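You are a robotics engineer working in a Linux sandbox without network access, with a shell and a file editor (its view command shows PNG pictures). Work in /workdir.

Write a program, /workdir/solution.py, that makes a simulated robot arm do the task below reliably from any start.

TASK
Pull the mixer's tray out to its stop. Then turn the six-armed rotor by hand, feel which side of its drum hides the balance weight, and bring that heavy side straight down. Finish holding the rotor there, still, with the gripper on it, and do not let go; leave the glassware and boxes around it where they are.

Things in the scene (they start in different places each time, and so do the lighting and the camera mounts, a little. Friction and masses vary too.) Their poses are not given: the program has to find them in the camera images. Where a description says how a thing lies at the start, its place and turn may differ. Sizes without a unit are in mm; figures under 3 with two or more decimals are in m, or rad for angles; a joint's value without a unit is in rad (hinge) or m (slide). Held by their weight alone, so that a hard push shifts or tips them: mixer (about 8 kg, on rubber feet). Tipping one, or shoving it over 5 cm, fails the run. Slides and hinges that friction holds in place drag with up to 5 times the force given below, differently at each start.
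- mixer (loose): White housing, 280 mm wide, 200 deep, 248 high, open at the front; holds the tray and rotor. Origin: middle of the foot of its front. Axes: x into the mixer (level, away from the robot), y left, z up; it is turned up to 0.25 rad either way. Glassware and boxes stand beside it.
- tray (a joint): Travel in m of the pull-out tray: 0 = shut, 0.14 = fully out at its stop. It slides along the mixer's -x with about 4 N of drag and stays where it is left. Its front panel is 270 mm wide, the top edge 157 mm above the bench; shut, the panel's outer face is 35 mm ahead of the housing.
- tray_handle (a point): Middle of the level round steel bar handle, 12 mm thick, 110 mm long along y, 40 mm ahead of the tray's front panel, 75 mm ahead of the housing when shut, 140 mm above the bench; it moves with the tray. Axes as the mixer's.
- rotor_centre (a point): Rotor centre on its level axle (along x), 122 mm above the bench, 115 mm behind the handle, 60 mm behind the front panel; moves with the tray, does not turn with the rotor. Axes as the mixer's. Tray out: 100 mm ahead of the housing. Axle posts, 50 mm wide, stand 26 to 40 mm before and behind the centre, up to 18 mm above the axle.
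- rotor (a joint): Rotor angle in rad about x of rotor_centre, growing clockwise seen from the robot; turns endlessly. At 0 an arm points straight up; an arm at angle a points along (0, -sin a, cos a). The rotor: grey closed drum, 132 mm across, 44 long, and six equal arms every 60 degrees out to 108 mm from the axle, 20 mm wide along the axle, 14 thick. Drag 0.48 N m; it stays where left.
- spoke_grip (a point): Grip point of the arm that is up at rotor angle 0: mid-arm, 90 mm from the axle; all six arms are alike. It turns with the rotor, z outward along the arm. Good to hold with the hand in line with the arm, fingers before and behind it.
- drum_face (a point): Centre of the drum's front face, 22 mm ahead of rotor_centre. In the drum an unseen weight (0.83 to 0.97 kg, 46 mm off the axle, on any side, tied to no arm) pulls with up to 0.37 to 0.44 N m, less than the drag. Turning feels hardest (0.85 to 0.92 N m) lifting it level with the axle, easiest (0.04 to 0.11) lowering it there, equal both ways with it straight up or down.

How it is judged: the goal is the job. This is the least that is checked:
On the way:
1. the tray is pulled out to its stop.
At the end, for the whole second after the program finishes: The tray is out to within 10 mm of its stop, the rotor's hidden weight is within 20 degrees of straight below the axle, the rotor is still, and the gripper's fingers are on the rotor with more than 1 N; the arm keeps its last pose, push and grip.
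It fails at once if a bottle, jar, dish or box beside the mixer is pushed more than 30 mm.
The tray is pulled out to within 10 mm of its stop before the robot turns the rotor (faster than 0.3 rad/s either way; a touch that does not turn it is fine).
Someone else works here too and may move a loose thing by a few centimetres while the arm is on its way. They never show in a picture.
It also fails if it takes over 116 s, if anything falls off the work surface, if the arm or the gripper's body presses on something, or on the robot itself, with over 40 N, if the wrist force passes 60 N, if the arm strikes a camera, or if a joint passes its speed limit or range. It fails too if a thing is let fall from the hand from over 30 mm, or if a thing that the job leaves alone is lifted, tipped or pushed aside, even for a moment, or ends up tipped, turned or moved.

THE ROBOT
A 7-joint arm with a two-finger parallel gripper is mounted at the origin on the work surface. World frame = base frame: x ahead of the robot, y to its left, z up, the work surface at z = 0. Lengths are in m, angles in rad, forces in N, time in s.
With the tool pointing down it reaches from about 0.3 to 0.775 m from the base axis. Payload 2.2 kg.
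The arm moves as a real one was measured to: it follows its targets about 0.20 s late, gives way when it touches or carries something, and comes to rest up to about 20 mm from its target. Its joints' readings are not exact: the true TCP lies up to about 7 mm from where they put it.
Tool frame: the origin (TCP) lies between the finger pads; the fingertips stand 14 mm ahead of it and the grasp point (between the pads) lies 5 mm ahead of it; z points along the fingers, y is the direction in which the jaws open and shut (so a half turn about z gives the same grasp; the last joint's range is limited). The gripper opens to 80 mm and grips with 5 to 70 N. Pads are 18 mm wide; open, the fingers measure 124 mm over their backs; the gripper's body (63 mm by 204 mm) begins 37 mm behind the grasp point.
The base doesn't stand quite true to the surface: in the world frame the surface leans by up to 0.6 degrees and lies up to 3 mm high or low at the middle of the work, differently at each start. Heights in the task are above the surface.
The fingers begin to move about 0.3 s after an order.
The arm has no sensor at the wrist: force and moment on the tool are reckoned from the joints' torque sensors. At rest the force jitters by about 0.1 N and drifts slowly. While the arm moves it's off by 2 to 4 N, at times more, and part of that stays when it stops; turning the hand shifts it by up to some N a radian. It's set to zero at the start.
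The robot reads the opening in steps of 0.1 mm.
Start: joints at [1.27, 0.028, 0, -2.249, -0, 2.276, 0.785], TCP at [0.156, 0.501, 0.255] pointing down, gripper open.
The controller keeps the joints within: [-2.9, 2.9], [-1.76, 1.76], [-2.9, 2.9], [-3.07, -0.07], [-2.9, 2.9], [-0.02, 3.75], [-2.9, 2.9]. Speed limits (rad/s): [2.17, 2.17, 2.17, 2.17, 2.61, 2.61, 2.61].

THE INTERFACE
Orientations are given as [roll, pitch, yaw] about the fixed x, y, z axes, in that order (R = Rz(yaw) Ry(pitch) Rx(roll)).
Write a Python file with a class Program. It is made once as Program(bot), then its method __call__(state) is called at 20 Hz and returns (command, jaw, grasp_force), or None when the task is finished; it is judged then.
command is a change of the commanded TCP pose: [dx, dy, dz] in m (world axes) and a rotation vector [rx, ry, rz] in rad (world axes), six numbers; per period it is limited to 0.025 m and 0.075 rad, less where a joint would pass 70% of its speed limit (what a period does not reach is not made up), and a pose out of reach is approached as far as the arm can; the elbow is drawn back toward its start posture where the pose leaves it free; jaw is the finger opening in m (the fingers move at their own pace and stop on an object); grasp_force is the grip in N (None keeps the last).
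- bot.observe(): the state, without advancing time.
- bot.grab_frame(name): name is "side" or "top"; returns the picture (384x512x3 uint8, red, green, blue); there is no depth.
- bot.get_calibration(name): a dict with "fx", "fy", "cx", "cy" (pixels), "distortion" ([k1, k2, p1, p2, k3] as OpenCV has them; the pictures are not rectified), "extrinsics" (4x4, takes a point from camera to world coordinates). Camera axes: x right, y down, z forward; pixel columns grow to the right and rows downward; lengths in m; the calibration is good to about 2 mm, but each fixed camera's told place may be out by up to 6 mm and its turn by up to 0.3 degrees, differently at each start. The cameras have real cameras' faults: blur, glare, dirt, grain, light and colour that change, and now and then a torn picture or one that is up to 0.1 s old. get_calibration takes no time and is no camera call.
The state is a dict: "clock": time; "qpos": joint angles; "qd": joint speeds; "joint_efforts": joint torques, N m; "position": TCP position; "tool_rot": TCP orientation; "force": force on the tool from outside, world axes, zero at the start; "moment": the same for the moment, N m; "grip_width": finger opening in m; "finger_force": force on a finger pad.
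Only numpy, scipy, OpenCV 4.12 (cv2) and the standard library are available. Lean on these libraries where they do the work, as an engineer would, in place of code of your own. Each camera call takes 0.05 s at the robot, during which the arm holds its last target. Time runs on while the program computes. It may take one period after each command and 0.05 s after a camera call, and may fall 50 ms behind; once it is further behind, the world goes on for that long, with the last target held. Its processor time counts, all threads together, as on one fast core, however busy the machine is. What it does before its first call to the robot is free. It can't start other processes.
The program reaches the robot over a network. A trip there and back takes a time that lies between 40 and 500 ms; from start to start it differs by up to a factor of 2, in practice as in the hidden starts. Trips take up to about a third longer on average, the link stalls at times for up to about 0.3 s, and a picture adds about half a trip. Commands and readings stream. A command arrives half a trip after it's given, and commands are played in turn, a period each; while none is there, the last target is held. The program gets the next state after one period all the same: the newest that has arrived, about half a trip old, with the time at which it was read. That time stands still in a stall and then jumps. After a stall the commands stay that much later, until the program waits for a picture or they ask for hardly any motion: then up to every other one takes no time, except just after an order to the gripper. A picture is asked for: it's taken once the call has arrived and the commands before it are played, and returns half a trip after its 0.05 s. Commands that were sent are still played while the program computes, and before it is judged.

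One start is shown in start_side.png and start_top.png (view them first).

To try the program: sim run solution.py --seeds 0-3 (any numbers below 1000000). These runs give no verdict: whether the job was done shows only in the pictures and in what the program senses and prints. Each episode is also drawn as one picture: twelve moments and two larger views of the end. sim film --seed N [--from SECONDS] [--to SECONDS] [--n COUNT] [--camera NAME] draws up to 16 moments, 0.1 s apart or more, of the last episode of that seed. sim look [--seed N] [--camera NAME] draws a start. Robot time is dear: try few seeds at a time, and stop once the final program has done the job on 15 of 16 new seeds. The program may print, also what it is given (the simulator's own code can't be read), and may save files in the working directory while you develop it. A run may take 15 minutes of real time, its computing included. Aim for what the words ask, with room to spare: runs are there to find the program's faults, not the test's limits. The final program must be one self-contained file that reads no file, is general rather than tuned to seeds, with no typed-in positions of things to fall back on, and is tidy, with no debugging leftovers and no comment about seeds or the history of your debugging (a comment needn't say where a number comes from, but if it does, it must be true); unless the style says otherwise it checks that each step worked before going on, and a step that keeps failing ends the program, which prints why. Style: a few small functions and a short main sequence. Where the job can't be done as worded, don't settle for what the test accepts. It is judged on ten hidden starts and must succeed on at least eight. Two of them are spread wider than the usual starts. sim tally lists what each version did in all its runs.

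View /workdir/start_side.png

View /workdir/start_top.png

```bash
cd /workdir; ls -la; sim --help; sim run --help; sim look --help; sim film --help; nproc; python3 -c "import scipy,numpy,cv2;print(scipy.__version__,numpy.__version__,cv2.__version__)"; python3 -c "import matplotlib"
```

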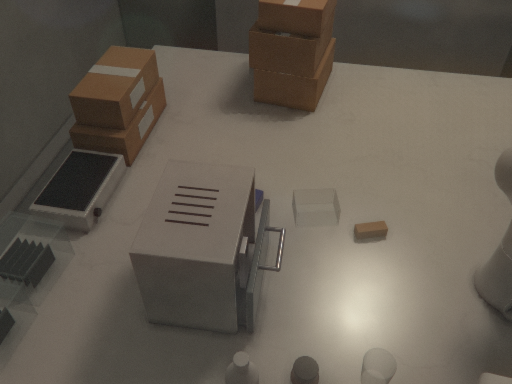

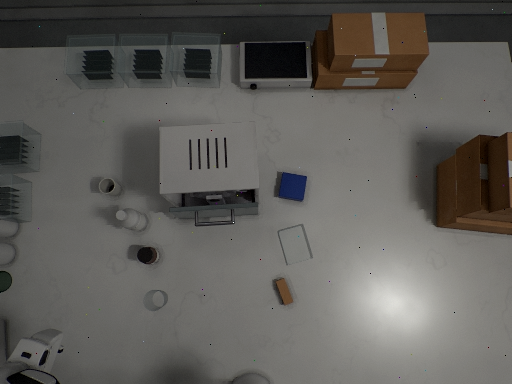

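```text
total 480
drwxr-xr-x  3 agent agent   4096 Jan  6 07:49 .
drwxr-xr-x 23 root  root    4096 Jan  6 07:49 ..
drwxr-xr-x  2 agent agent   4096 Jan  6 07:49 pics
-rw-r--r--  1 agent agent 242225 Jan  1  1970 start_side.png
-rw-r--r--  1 agent agent 232815 Jan  1  1970 start_top.png
usage: sim [-h] {run,look,film,tally} ...

positional arguments:
  {run,look,film,tally}

options:
  -h, --help            show this help message and exit
usage: sim run [-h] [--seeds SEEDS] [--film] program

positional arguments:
  program

options:
  -h, --help     show this help message and exit
  --seeds SEEDS
  --film
usage: sim look [-h] [--seed SEED] [--camera CAMERA]

options:
  -h, --help       show this help message and exit
  --seed SEED
  --camera CAMERA
usage: sim film [-h] [--seed SEED] [--from START] [--to STOP] [--n N]
                [--camera CAMERA]

options:
  -h, --help       show this help message and exit
  --seed SEED
  --from START
  --to STOP
  --n N
  --camera CAMERA
4
1.16.1 2.3.5 4.12.0
Traceback (most recent call last):
  File "<string>", line 1, in <module>
    import matplotlib
ModuleNotFoundError: No module named 'matplotlib'
```

```bash
cd /workdir; cat > grab.py <<'E'
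import numpy as np, cv2, pickle, time, os, glob
class Program:
    def __init__(s,bot):
        s.bot=bot
    def __call__(s,st):
        b=s.bot
        d={'cal':{n:b.get_calibration(n) for n in('side','top')},'st':st,'t':[]}
        for n in('side','top'):
            d[n]=[]
            for i in range(3):
                d[n].append(b.grab_frame(n)); d['t'].append(b.observe()['clock'])
        os.makedirs('data',exist_ok=True)
        k=len(glob.glob('data/*.pkl'))
        nm='data/g_%d.pkl'%int(time.time()*1000)
        pickle.dump(d,open(nm,'wb'))
        print(nm,d['cal'],st,d['t'])
        return None
E
time sim run grab.py --seeds 0-1; ls pics data; sim look --seed 2; sim tally
```

```text
seed 0: ran (3.22 s)
  peaks (forces smoothed over 0.04 s; joint_speed as a share of its limit): {'wrist_N': 0.03, 'joint_speed': 0.0}
  printed:
    data/g_1799221912784.pkl {'side': {'fx': 485.03999999999996, 'fy': 485.03999999999996, 'cx': 253.1, 'cy': 195.9, 'distortion': array([0.0227, 0.    , 0.    , 0.    , 0.    ]), 'extrinsics': array([[-0.97473099, -0.16451878,  0.15110617,  0.44420639],
           [-0.22293845,  0.67384962, -0.70443249,  0.75059   ],
           [ 0.01406954, -0.72031955, -0.69349967,  0.93484148],
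           [ 0.        ,  0.        ,  0.        ,  1.        ]])}, 'top': {'fx': 368.848, 'fy': 368.73066666666665, 'cx': 257.58, 'cy': 191.2493333333333, 'distortion': array([ 7.630e-03, -4.988e-02, -9.000e-05, -4.700e-04,  3.309e-02]), 'extrinsics': array([[-0.02418787, -0.97424566,  0.2241882 ,  0.3601006 ],
           [-0.99967669,  0.0253296 ,  0.00221778, -0.0593732 ],
           [-0.00783926, -0.22406208, -0.97454335,  1.25819412],
           [ 0.        ,  0.        ,  0.        ,  1.        ]])}} {'clock': 0.0, 'qpos': array([ 1.26988266e+00,  2.91293311e-02,  1.33196043e-04, -2.25454063e+00,
           -2.63706418e-07,  2.27598560e+00,  7.85432783e-01]), 'qd': array([-0.00169342, -0.00093936, -0.00140631, -0.00056504,  0.00065578,
            0.00264491,  0.00034694]), 'joint_efforts': array([-8.46613876e-02, -3.00291810e+01, -1.18932928e-02,  2.18104310e+01,
            4.71230538e-01,  2.55630450e+00,  3.46649516e-02]), 'position': array([0.1548082 , 0.49907368, 0.25146306]), 'tool_rot': array([-3.14158925,  0.00768436,  1.26998022]), 'force': array([0., 0., 0.]), 'moment': array([-0.00206708, -0.00133706, -0.00310921]), 'finger_force': 0.0, 'grip_width': 0.080512} [0.225, 0.5417, 0.8917, 1.1917, 1.525, 1.825]
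seed 1: ran (3.93 s, 0.05 s of it while the program computed)
  peaks (forces smoothed over 0.04 s; joint_speed as a share of its limit): {'wrist_N': 0.03, 'joint_speed': 0.0}
  printed:
    data/g_1799221911523.pkl {'side': {'fx': 485.03999999999996, 'fy': 485.03999999999996, 'cx': 253.1, 'cy': 195.9, 'distortion': array([0.0227, 0.    , 0.    , 0.    , 0.    ]), 'extrinsics': array([[-0.98175912, -0.12708616,  0.14141475,  0.45141841],
           [-0.18999483,  0.68369881, -0.70459769,  0.77062641],
           [-0.00714048, -0.71861328, -0.69537325,  0.94287535],
           [ 0.        ,  0.        ,  0.        ,  1.        ]])}, 'top': {'fx': 368.848, 'fy': 368.73066666666665, 'cx': 257.58, 'cy': 191.2493333333333, 'distortion': array([ 7.630e-03, -4.988e-02, -9.000e-05, -4.700e-04,  3.309e-02]), 'extrinsics': array([[-3.86593750e-02, -9.73864078e-01,  2.23817360e-01,
             3.52960646e-01],
           [-9.99211524e-01,  3.97026863e-02,  1.61412299e-04,
            -4.10971001e-02],
           [-9.04334407e-03, -2.23634646e-01, -9.74631091e-01,
             1.27863299e+00],
           [ 0.00000000e+00,  0.00000000e+00,  0.00000000e+00,
             1.00000000e+00]])}} {'clock': 0.0, 'qpos': array([ 1.26990379e+00,  2.91716045e-02,  1.03982837e-04, -2.25454370e+00,
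            5.71641400e-06,  2.27604530e+00,  7.85391084e-01]), 'qd': array([-1.43802449e-03, -5.94340637e-05,  1.98030200e-03,  4.06740827e-04,
            9.11814266e-04,  1.30853523e-03,  8.69667216e-04]), 'joint_efforts': array([ -0.26337531, -29.81575578,  -0.17339109,  21.9348761 ,
             0.50542585,   2.58366634,   0.03397484]), 'position': array([0.15481399, 0.4990799 , 0.25144481]), 'tool_rot': array([-3.14158525,  0.00767   ,  1.27000997]), 'force': array([0., 0., 0.]), 'moment': array([ 0.0030682 , -0.00701991,  0.00207691]), 'finger_force': 0.0, 'grip_width': 0.080512} [0.3333, 0.8083, 1.2667, 1.6917, 2.0583, 2.5167]
2 run
data:
g_1799221911523.pkl
g_1799221912784.pkl

pics:
picture: /workdir/pics/look_1.png
version 1, grab.py: 2 runs, on seeds 0-1; peak wrist force 0 N, highest fall 0 mm, largest shift of a thing to be left alone 0 mm
The program as it stands hasn't run.

real	0m34.284s
user	0m0.036s
sys	0m0.032s
```

```bash
cd /workdir; sed -i "s/print(nm,d\['cal'\],st,d\['t'\])/print(nm,d['t'][0])/" grab.py; mv data/g_1799221912784.pkl data/s0.pkl; mv data/g_1799221911523.pkl data/s1.pkl; time sim run grab.py --seeds 2-13 > out.txt; python3 - <<'E'
import re,os
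t=open('out.txt').read()
for s,f in re.findall(r'seed (\d+):.*?(data/g_\d+\.pkl)',t,re.S): os.rename(f,'data/s%s.pkl'%s)
import pickle,cv2,numpy as np
for n in('side','top'):
    ims=[pickle.load(open('data/s%d.pkl'%i,'rb'))[n][0][...,::-1] for i in range(12)]
    cv2.imwrite('m_%s.png'%n,np.vstack([np.hstack(ims[i:i+4]) for i in(0,4,8)]))
E
grep data out.txt; ls pics
```

View /workdir/m_top.png

View /workdir/m_side.png

```text
    data/g_1799221948072.pkl 0.2583
    data/g_1799221951163.pkl 0.2333
    data/g_1799221951563.pkl 0.3417
    data/g_1799221951357.pkl 0.4167
    data/g_1799221957013.pkl 0.2667
    data/g_1799221960978.pkl 0.3
    data/g_1799221961785.pkl 0.3083
    data/g_1799221962002.pkl 0.275
    data/g_1799221966913.pkl 0.2917
    data/g_1799221971019.pkl 0.2583
    data/g_1799221972222.pkl 0.275
    data/g_1799221973228.pkl 0.2667
look_1.png

real	0m41.708s
user	0m0.038s
sys	0m0.013s
```

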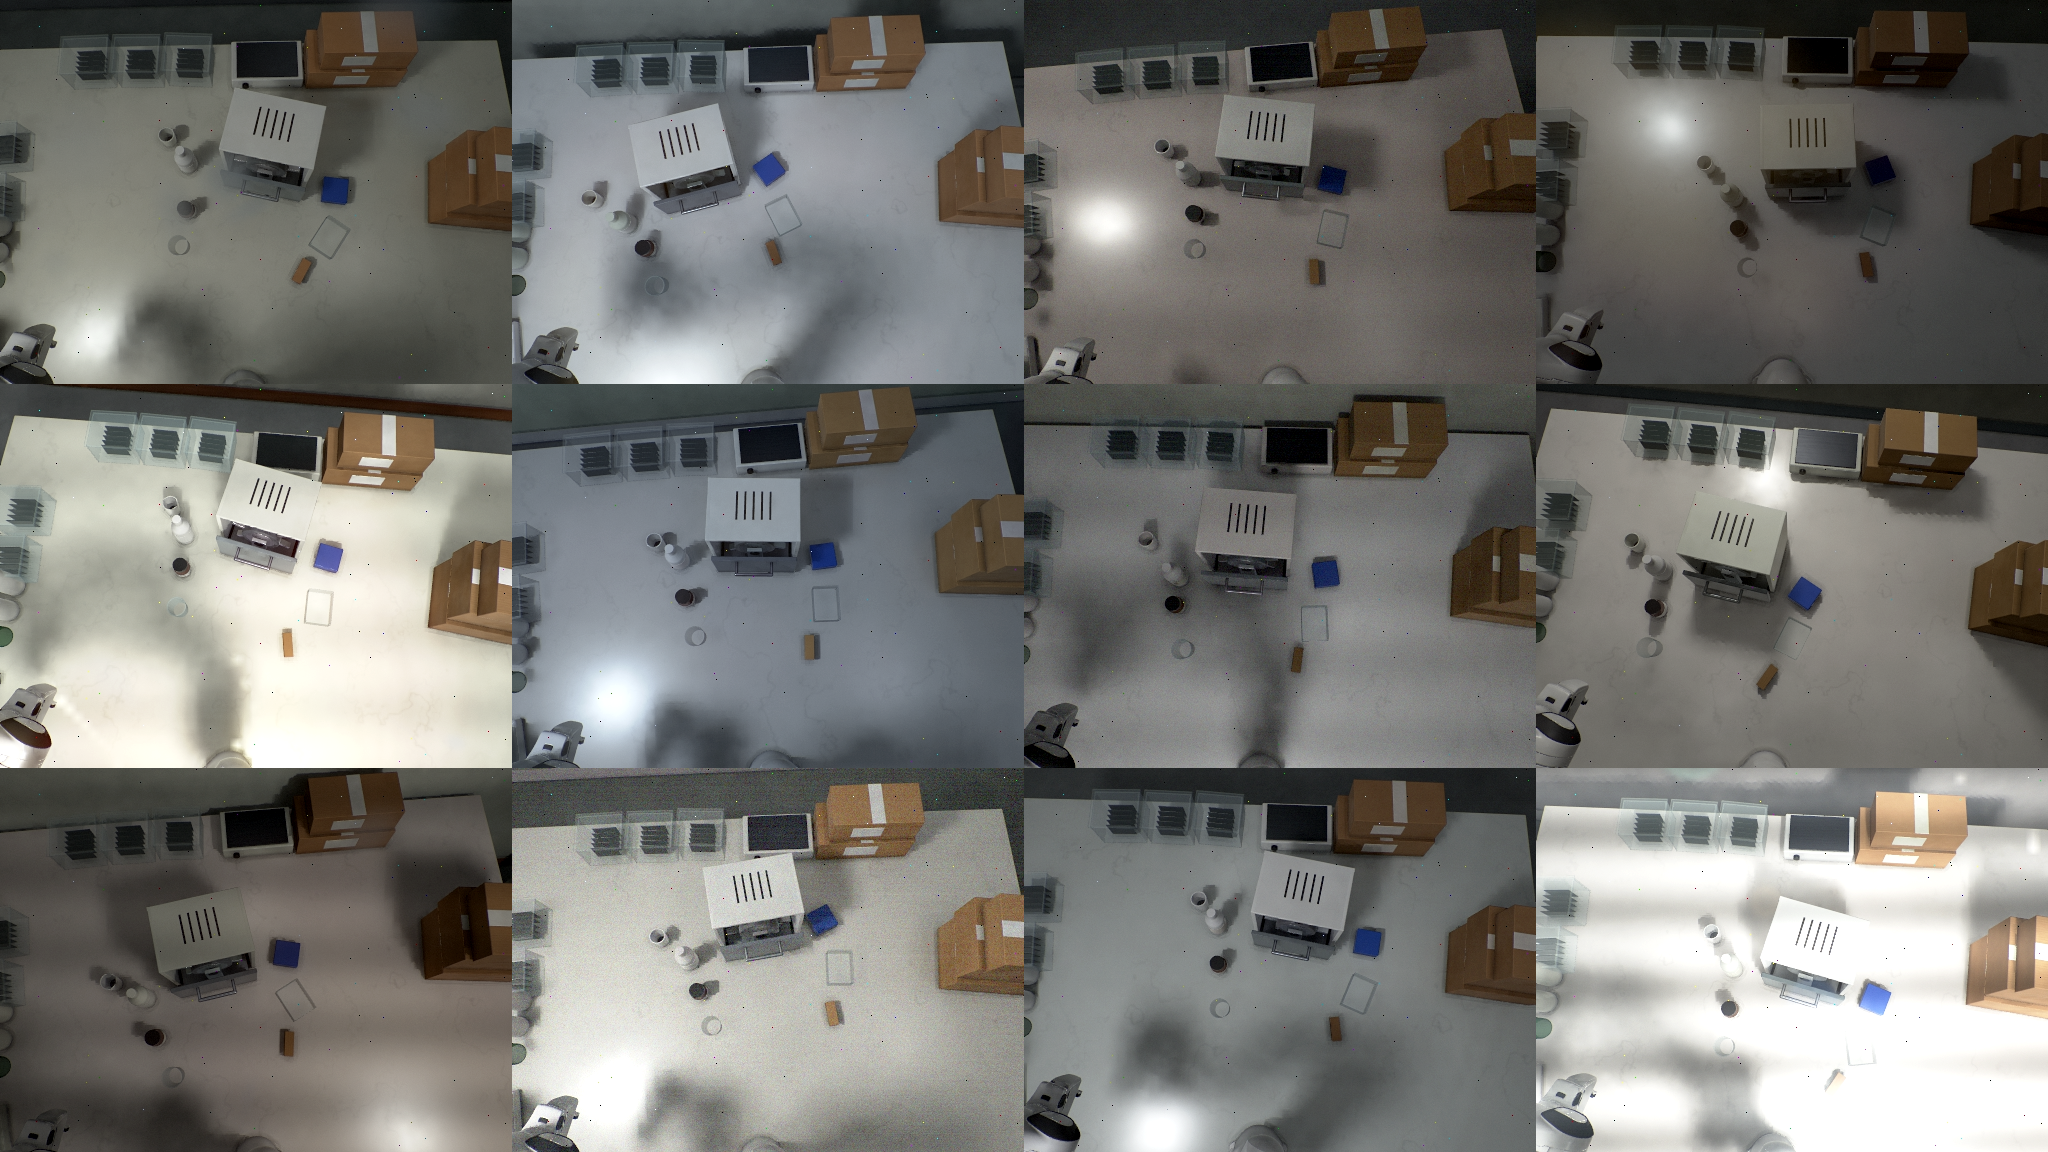

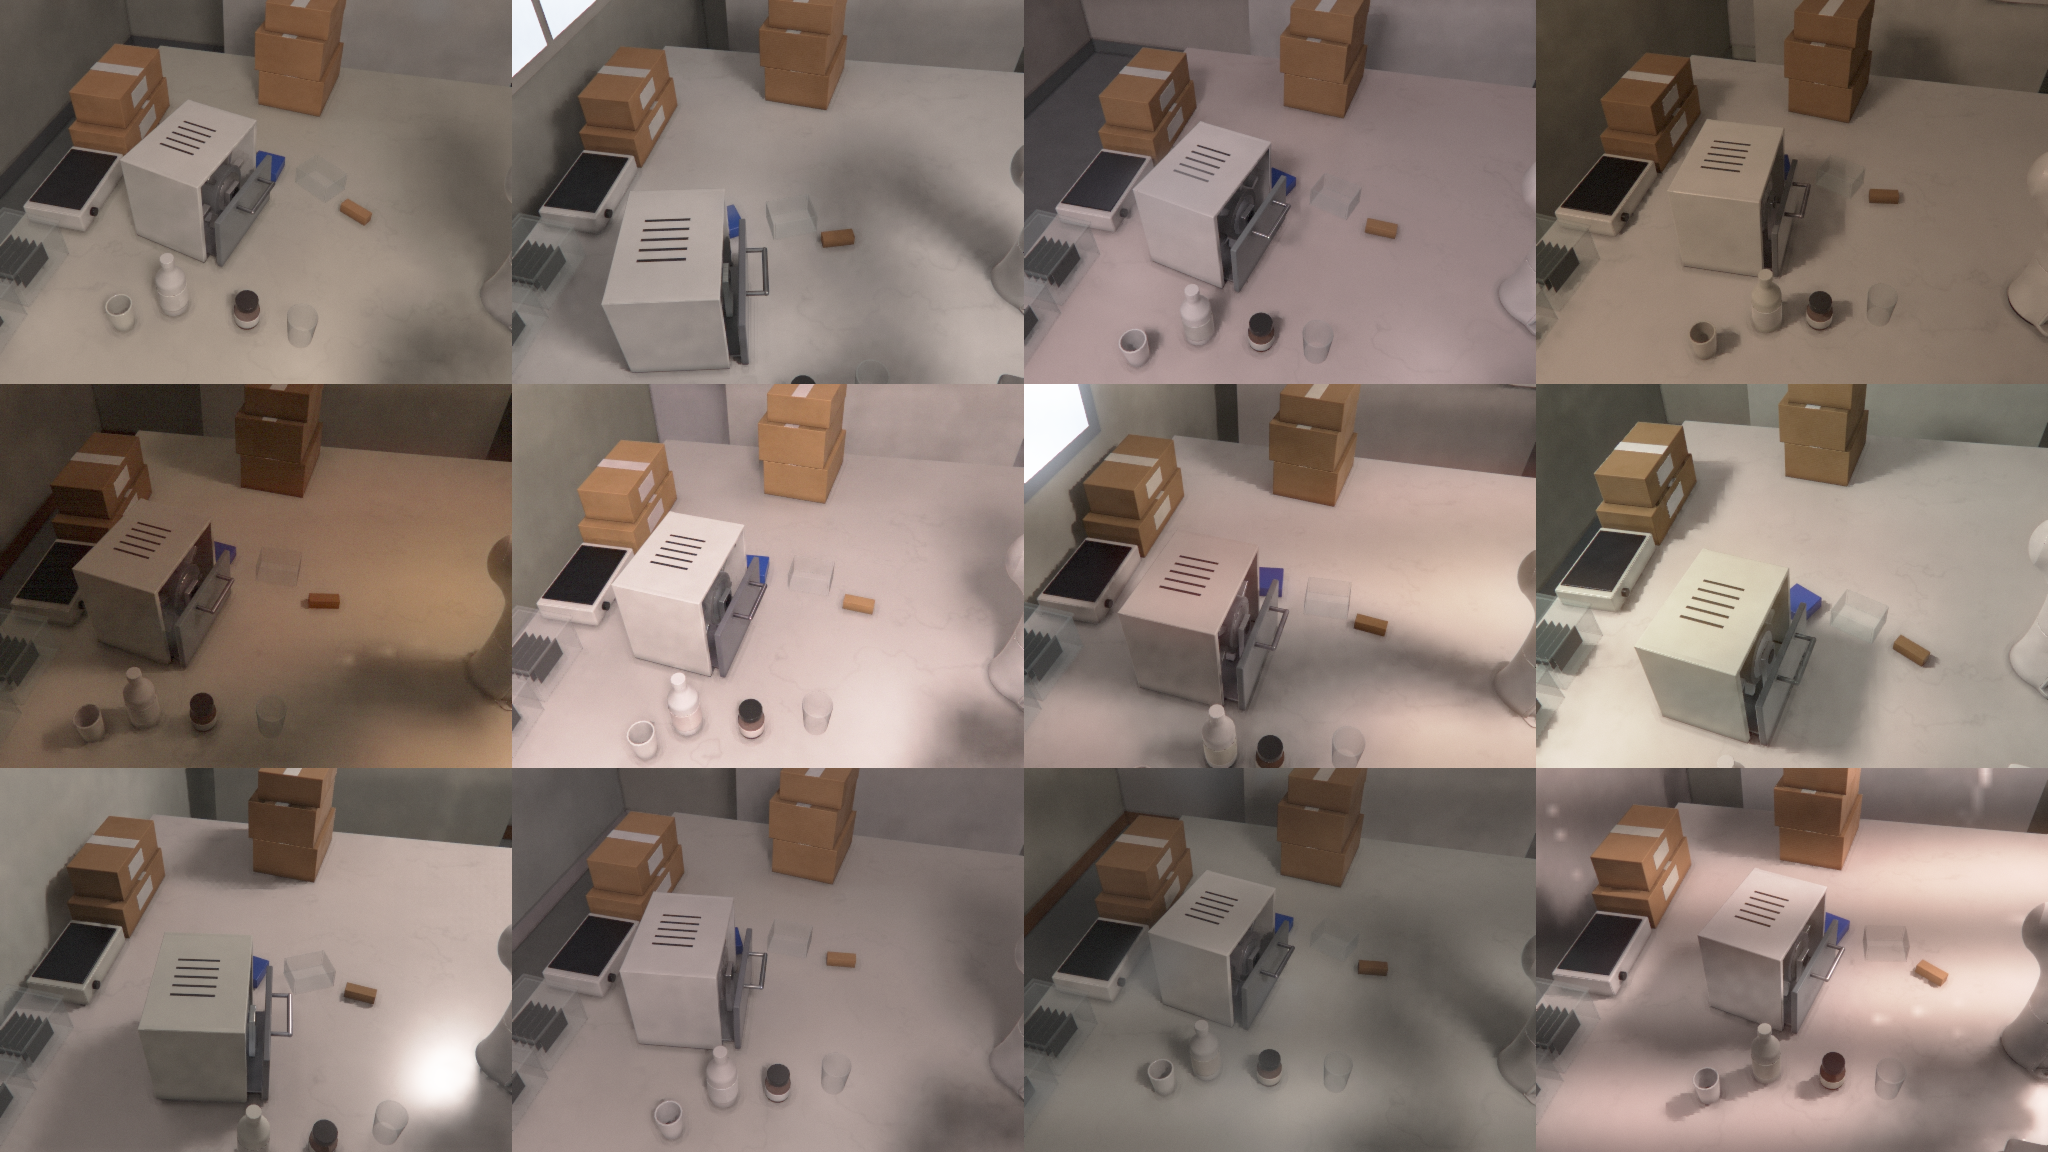

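```bash
cd /workdir; cat > dev.py <<'E'
import pickle,cv2,numpy as np
def load(i): return pickle.load(open('data/s%d.pkl'%i,'rb'))
def proj(c,P):
    T=np.linalg.inv(c['extrinsics']); P=np.asarray(P,float); sh=P.shape[:-1]
    q=P.reshape(-1,3)@T[:3,:3].T+T[:3,3]
    x,y=q[:,0]/q[:,2],q[:,1]/q[:,2]; k1,k2,p1,p2,k3=c['distortion']; r=x*x+y*y; f=1+r*(k1+r*(k2+r*k3))
    u=x*f+2*p1*x*y+p2*(r+2*x*x); v=y*f+p1*(r+2*y*y)+2*p2*x*y
    return np.stack([u*c['fx']+c['cx'],v*c['fy']+c['cy']],-1).reshape(*sh,2)
def samp(im,c,P):
    return cv2.remap(im,proj(c,P).astype(np.float32),None,cv2.INTER_CUBIC)
E
python3 - <<'E'
from dev import *
rows=[];z=[]
for i in (0,1,5,11):
    d=load(i); r=[]
    X,Y=np.meshgrid(np.arange(.95,.45,-.001),np.arange(.25,-.25,-.001),indexing='ij')
    for n in('top','side'):
        im=np.median(d[n],0).astype(np.uint8)[...,::-1].copy()
        r.append(samp(im,d['cal'][n],np.stack([X,Y,X*0+.248],-1)))
    rows.append(np.vstack(r))
cv2.imwrite('a.png',np.hstack(rows))
for i in (5,7):
    d=load(i)
    z.append(np.hstack([cv2.resize(np.median(d['top'],0).astype(np.uint8)[80:230,130:310,::-1],(840,700),interpolation=cv2.INTER_CUBIC),cv2.resize(np.median(d['side'],0).astype(np.uint8)[120:370,80:320,::-1],(672,700),interpolation=cv2.INTER_CUBIC)]))
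cv2.imwrite('b.png',np.vstack(z))
E
```

View /workdir/a.png

View /workdir/b.png

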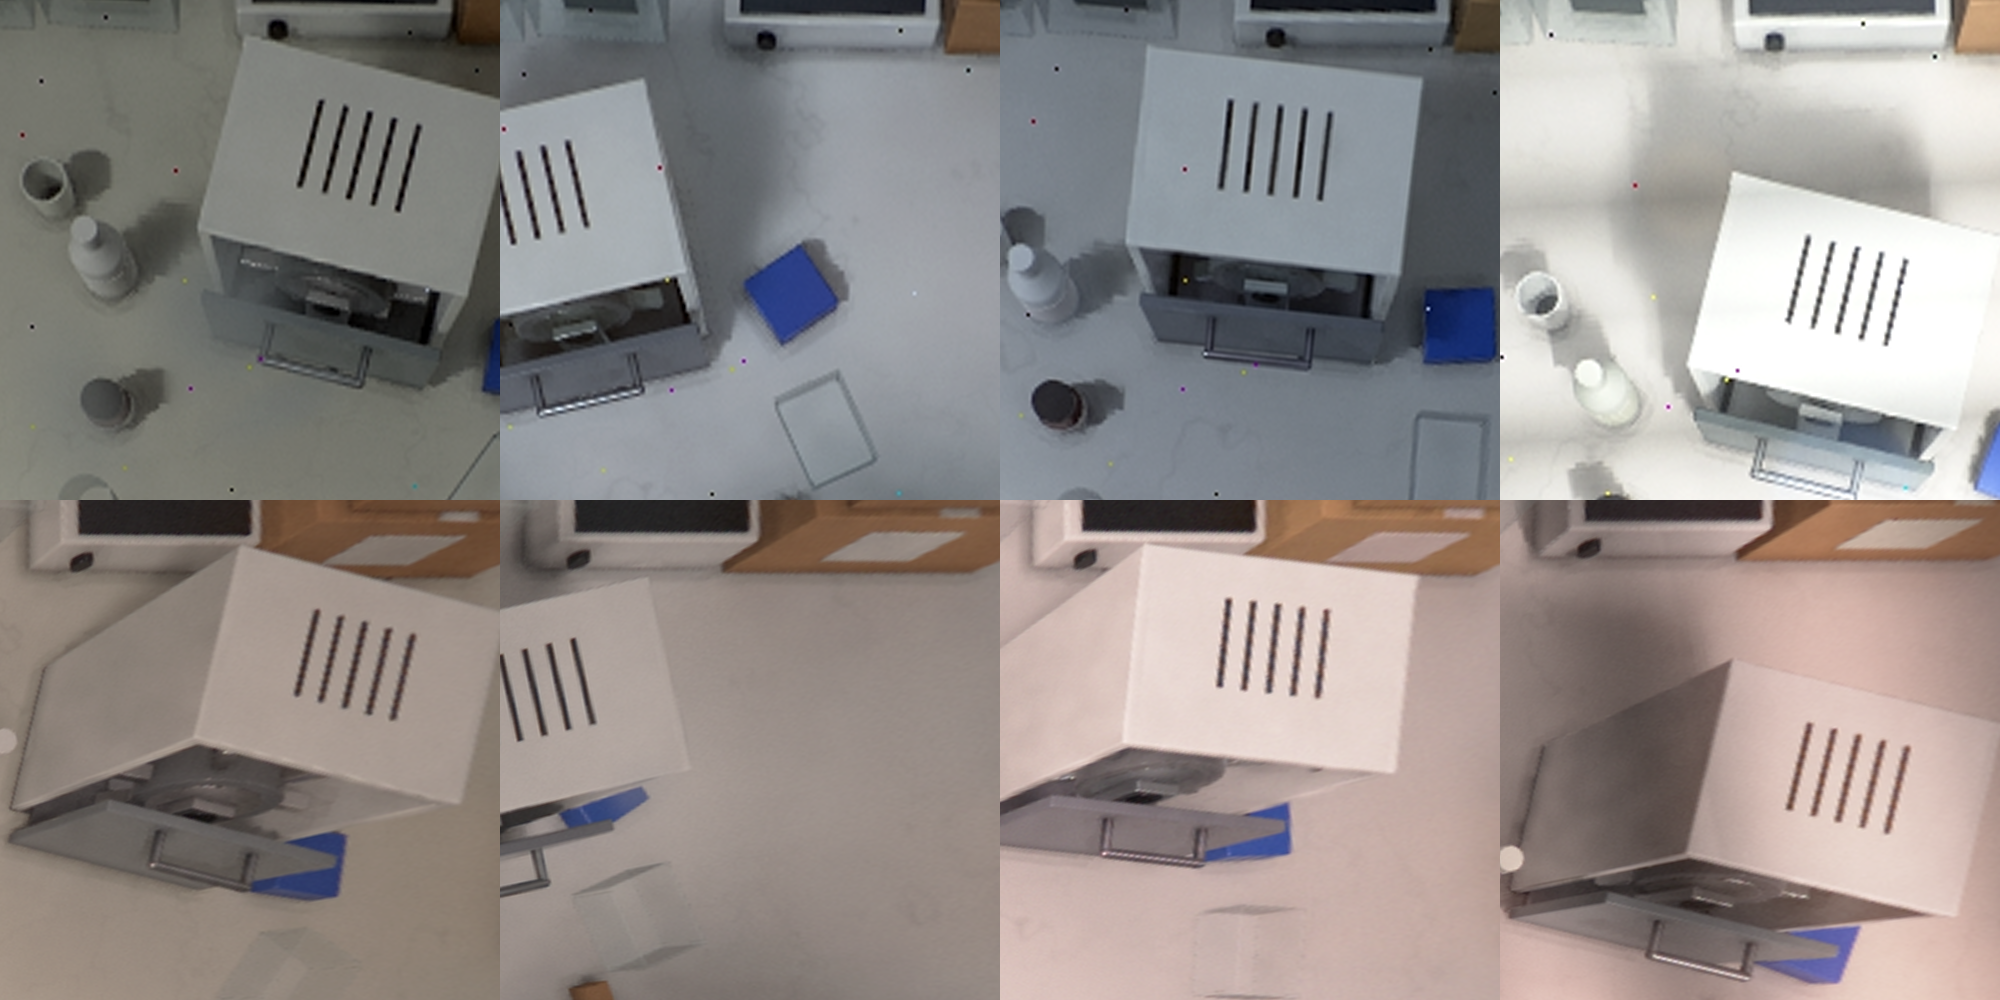

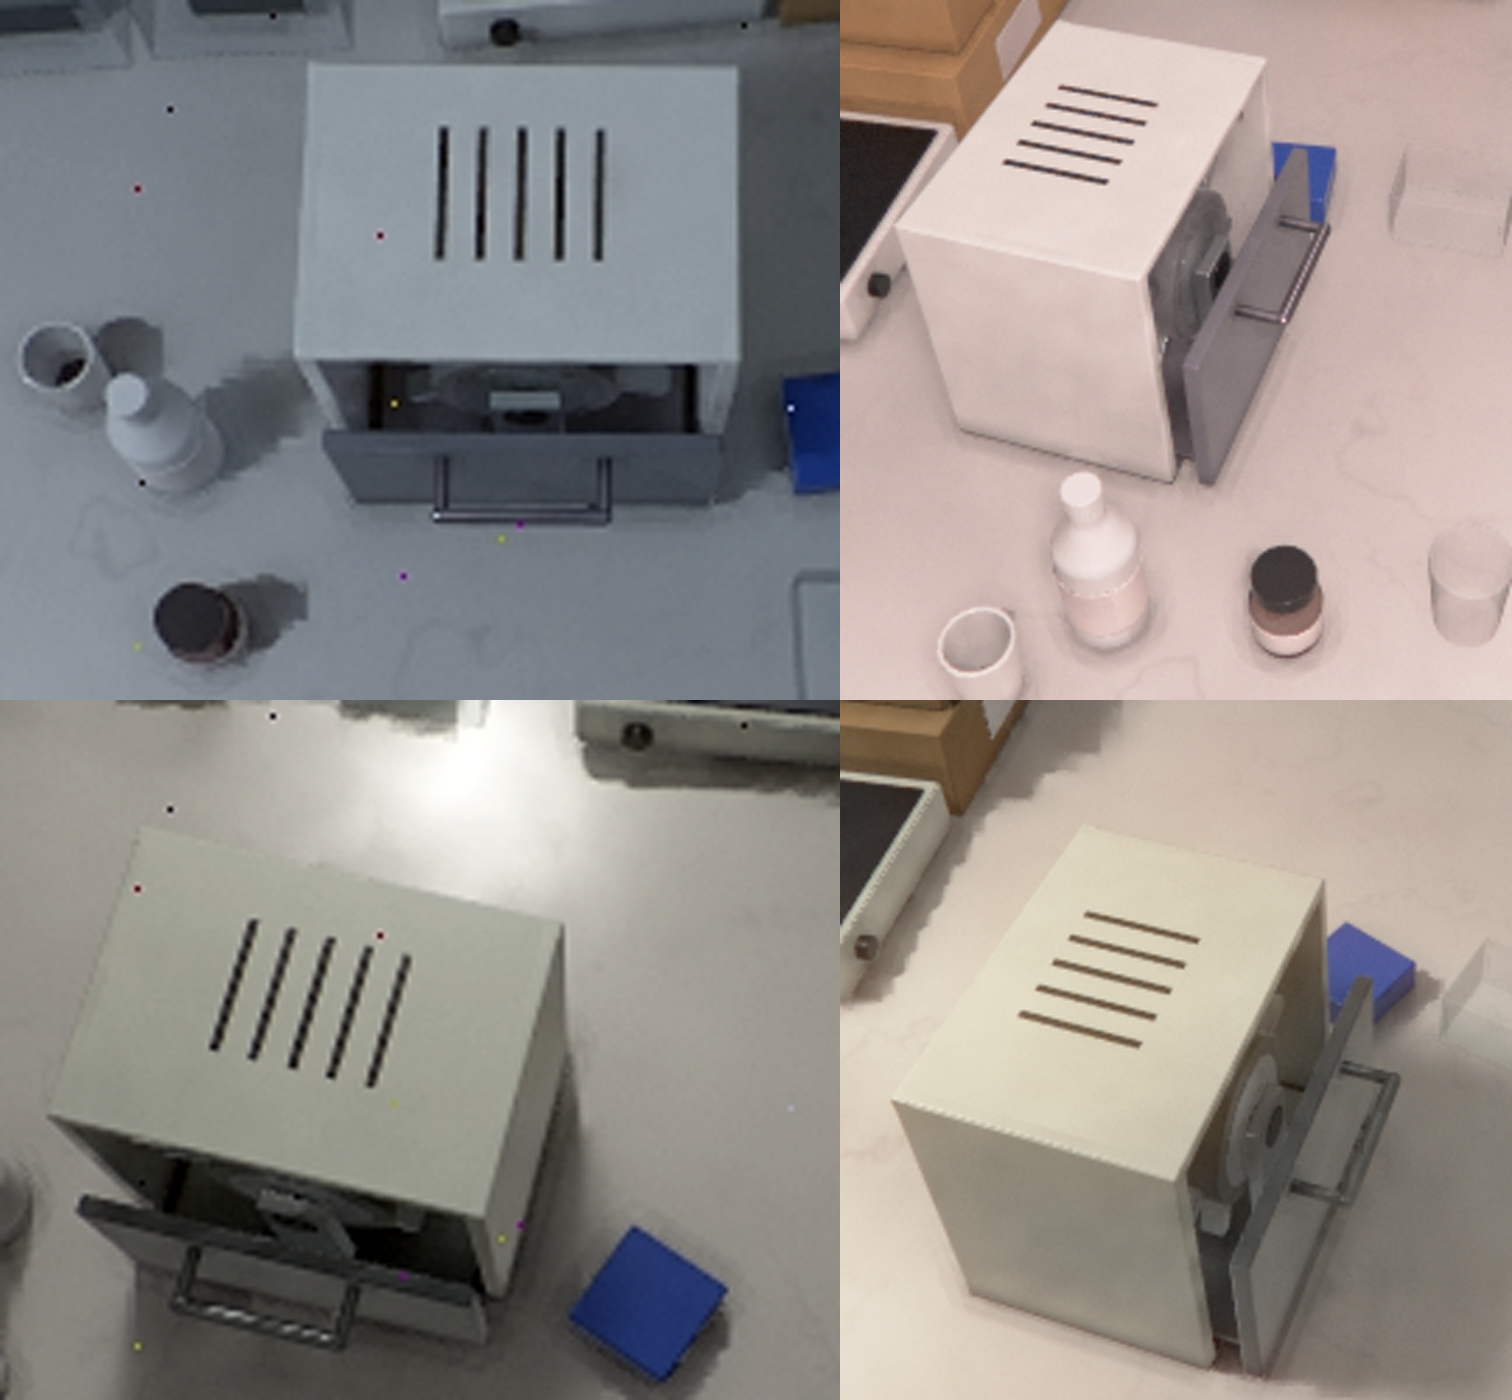

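```bash
cd /workdir; cat > vis.py <<'E'
import cv2, numpy as np
from scipy.optimize import minimize
from scipy.special import expit
from dev import *
LID=0.248
def slots(x,y,soft=0.001):
    across=np.abs(y-0.025*np.clip(np.round(y/0.025),-2,2))
    return expit((0.003-across)/soft)*expit((0.045-np.abs(x))/soft)
def plane(xs,ys,pose,z):
    X,Y=np.meshgrid(xs,ys,indexing='ij'); c,s=np.cos(pose[2]),np.sin(pose[2])
    return np.stack([pose[0]+c*X-s*Y,pose[1]+s*X+c*Y,np.full_like(X,z)],-1)
def find(im,cal):
    g=np.log(cv2.cvtColor(im,cv2.COLOR_RGB2GRAY).astype(np.float32)+8)
    g=cv2.morphologyEx(g,cv2.MORPH_BLACKHAT,np.ones((7,7),np.uint8))
    xs,ys=np.arange(.4,1.1,.003),np.arange(-.5,.5,.003)
    view=samp(g,cal,plane(xs,ys,(0,0,0),LID))
    t=np.arange(-25,26)*.003
    best=(-1,)
    for yaw in np.arange(-.48,.49,.06):
        P=plane(t,t,(0,0,-yaw),0)
        r=cv2.matchTemplate(view,slots(P[...,0],P[...,1],.0015).astype(np.float32),cv2.TM_CCOEFF_NORMED)
        _,v,_,(j,i)=cv2.minMaxLoc(r)
        if v>best[0]: best=(v,xs[i+25],ys[j+25],yaw)
    t=np.arange(-35,36)*.002
    P=plane(t,t,(0,0,0),0); T=slots(P[...,0],P[...,1],.0012).ravel()
    f=lambda p:-np.corrcoef(samp(g,cal,plane(t,t,p,LID)).ravel(),T)[0,1]
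    p0=np.array(best[1:])
    r=minimize(f,p0,method='Nelder-Mead',options=dict(initial_simplex=np.vstack([p0,p0+np.diag([.002,.002,.03])]),xatol=2e-4,fatol=1e-4))
    return r.x,-r.fun,best[0]
if __name__=='__main__':
    import time
    acc={'top':[],'side':[]}
    for i in range(14):
        d=load(i); o=[]
        for n in('top','side'):
            t0=time.time(); rs=[find(im,d['cal'][n]) for im in d[n]]; p,s,b=rs[0]; o.append(p)
            print(i,n,p.round(4),round(s,2),round(b,2),np.ptp([r[0] for r in rs],axis=0).round(4),round((time.time()-t0)/3,2))
            acc[n].append(samp(d[n][0],d['cal'][n],plane(np.arange(.15,-.25,-.0005),np.arange(.2,-.2,-.0005),p,LID)))
        print('   diff',(o[0]-o[1]).round(4))
    out=[np.mean(acc[n],0) for n in acc]
    cv2.imwrite('a.png',np.hstack(out)[...,::-1])
    for o in out:
        g=o.mean(2); a=np.abs(np.gradient(g[:,170:260].mean(1))); 
        from scipy.signal import find_peaks
        print([round(.15-k*.0005,4) for k in find_peaks(a,height=.4)[0]])
        a=np.abs(np.gradient(g[230:370].mean(0))); print([round(.2-k*.0005,4) for k in find_peaks(a,height=.6)[0]])
        a=np.abs(np.gradient(g[:,397:403].mean(1))); print([round(.15-k*.0005,4) for k in find_peaks(a,height=2)[0]])
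E
python3 vis.py
```

View /workdir/a.png

```text
0 top [ 0.795  -0.109  -0.2458] 0.94 0.89 [0.0001 0.     0.0004] 0.12
0 side [ 0.7854 -0.1045 -0.2378] 0.97 0.95 [0.0001 0.     0.0028] 0.08
   diff [ 0.0096 -0.0046 -0.008 ]
1 top [0.7554 0.2222 0.2239] 0.95 0.91 [0.0001 0.0001 0.001 ] 0.11
1 side [0.7582 0.2159 0.2318] 0.97 0.92 [0.0001 0.     0.0008] 0.1
   diff [-0.0028  0.0062 -0.0079]
2 top [ 0.7998 -0.0253 -0.2026] 0.93 0.87 [0.0001 0.     0.0014] 0.1
2 side [ 0.7991 -0.0188 -0.2076] 0.94 0.88 [0.0001 0.     0.0003] 0.07
   diff [ 0.0006 -0.0066  0.005 ]
3 top [ 0.7519 -0.0676  0.0426] 0.95 0.92 [0.0001 0.     0.0001] 0.07
3 side [ 0.7517 -0.0671  0.0264] 0.98 0.92 [0.     0.     0.0004] 0.08
   diff [ 0.0002 -0.0005  0.0162]
4 top [ 0.8444 -0.0548 -0.2144] 0.95 0.87 [0.0001 0.     0.0003] 0.09
4 side [ 0.8479 -0.0484 -0.2003] 0.97 0.9 [0.0002 0.0001 0.0014] 0.09
   diff [-0.0035 -0.0063 -0.0141]
5 top [ 0.8001 -0.0252 -0.1129] 0.95 0.91 [0.     0.     0.0007] 0.08
5 side [ 0.802  -0.0228 -0.107 ] 0.97 0.95 [0.     0.     0.0009] 0.08
   diff [-0.002  -0.0024 -0.006 ]
6 top [ 0.7682  0.0496 -0.0606] 0.93 0.89 [0.0001 0.     0.0018] 0.09
6 side [ 0.7709  0.0483 -0.0625] 0.98 0.94 [0.0002 0.0001 0.0012] 0.08
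   diff [-0.0028  0.0013  0.002 ]
7 top [ 0.7068  0.1573 -0.1353] 0.95 0.91 [0.0001 0.0001 0.0008] 0.07
7 side [ 0.7114  0.1565 -0.1365] 0.98 0.94 [0.0001 0.     0.0002] 0.09
   diff [-0.0046  0.0008  0.0012]
8 top [0.711  0.0999 0.1417] 0.93 0.89 [0.0001 0.     0.0004] 0.09
8 side [0.7074 0.0959 0.1483] 0.98 0.9 [0.0001 0.     0.0005] 0.07
   diff [ 0.0036  0.004  -0.0066]
9 top [ 0.8302 -0.0039  0.1366] 0.94 0.87 [0.0002 0.     0.0012] 0.08
9 side [0.8205 0.0123 0.1526] 0.96 0.91 [0.     0.0001 0.0007] 0.1
   diff [ 0.0097 -0.0162 -0.016 ]
10 top [ 0.8003 -0.1203 -0.1795] 0.93 0.88 [0.0002 0.0001 0.001 ] 0.08
10 side [ 0.7988 -0.1084 -0.1647] 0.97 0.91 [0.0001 0.     0.0007] 0.09
   diff [ 0.0015 -0.0119 -0.0148]
11 top [ 0.6604 -0.0969 -0.2346] 0.9 0.85 [0.0009 0.0002 0.0008] 0.13
11 side [ 0.6721 -0.0977 -0.237 ] 0.98 0.97 [0.0001 0.     0.0003] 0.09
   diff [-0.0117  0.0009  0.0024]
12 top [ 0.7727  0.0509 -0.1623] 0.94 0.87 [0.0002 0.0001 0.0008] 0.11
12 side [ 0.776   0.0495 -0.1625] 0.97 0.94 [0.0001 0.0001 0.0015] 0.08
   diff [-0.0033  0.0013  0.0002]
13 top [ 0.8154 -0.0281 -0.1196] 0.93 0.87 [0.0001 0.     0.0018] 0.08
13 side [ 0.8071 -0.0297 -0.1092] 0.98 0.95 [0.0001 0.     0.0008] 0.1
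   diff [ 0.0083  0.0016 -0.0104]
[np.float64(0.135), np.float64(0.133), np.float64(0.131), np.float64(0.1115), np.float64(0.0885), np.float64(-0.1055), np.float64(-0.112), np.float64(-0.117), np.float64(-0.1215), np.float64(-0.1295), np.float64(-0.149), np.float64(-0.152), np.float64(-0.1595), np.float64(-0.164), np.float64(-0.1695), np.float64(-0.1805), np.float64(-0.203), np.float64(-0.208), np.float64(-0.217)]
[np.float64(0.1385), np.float64(0.057), np.float64(0.0525), np.float64(0.0475), np.float64(0.043), np.float64(0.032), np.float64(0.0275), np.float64(0.0225), np.float64(0.018), np.float64(0.0075), np.float64(0.0025), np.float64(-0.0025), np.float64(-0.007), np.float64(-0.018), np.float64(-0.0225), np.float64(-0.0275), np.float64(-0.032), np.float64(-0.043), np.float64(-0.0475), np.float64(-0.0525), np.float64(-0.057), np.float64(-0.138)]
[np.float64(0.0885), np.float64(0.045), np.float64(-0.045), np.float64(-0.112), np.float64(-0.1545), np.float64(-0.1625), np.float64(-0.2195), np.float64(-0.2275)]
[np.float64(0.149), np.float64(0.1145), np.float64(0.107), np.float64(0.1015), np.float64(0.089), np.float64(-0.11), np.float64(-0.1135), np.float64(-0.1215), np.float64(-0.124), np.float64(-0.1265), np.float64(-0.131), np.float64(-0.1465), np.float64(-0.151), np.float64(-0.1575), np.float64(-0.1615), np.float64(-0.167), np.float64(-0.1715), np.float64(-0.1755), np.float64(-0.1845), np.float64(-0.187), np.float64(-0.192), np.float64(-0.1945), np.float64(-0.1985), np.float64(-0.2005), np.float64(-0.2035), np.float64(-0.2095), np.float64(-0.2175), np.float64(-0.2225), np.float64(-0.2255), np.float64(-0.2285), np.float64(-0.234), np.float64(-0.238), np.float64(-0.241), np.float64(-0.244), np.float64(-0.2475)]
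[np.float64(0.1405), np.float64(0.053), np.float64(0.047), np.float64(0.028), np.float64(0.022), np.float64(0.003), np.float64(-0.003), np.float64(-0.022), np.float64(-0.028), np.float64(-0.047), np.float64(-0.0525), np.float64(-0.1355)]
[np.float64(0.089), np.float64(0.045), np.float64(-0.045), np.float64(-0.111), np.float64(-0.113)]
[ WARN:0@22.522] global loadsave.cpp:1063 imwrite_ Unsupported depth image for selected encoder is fallbacked to CV_8U.
```

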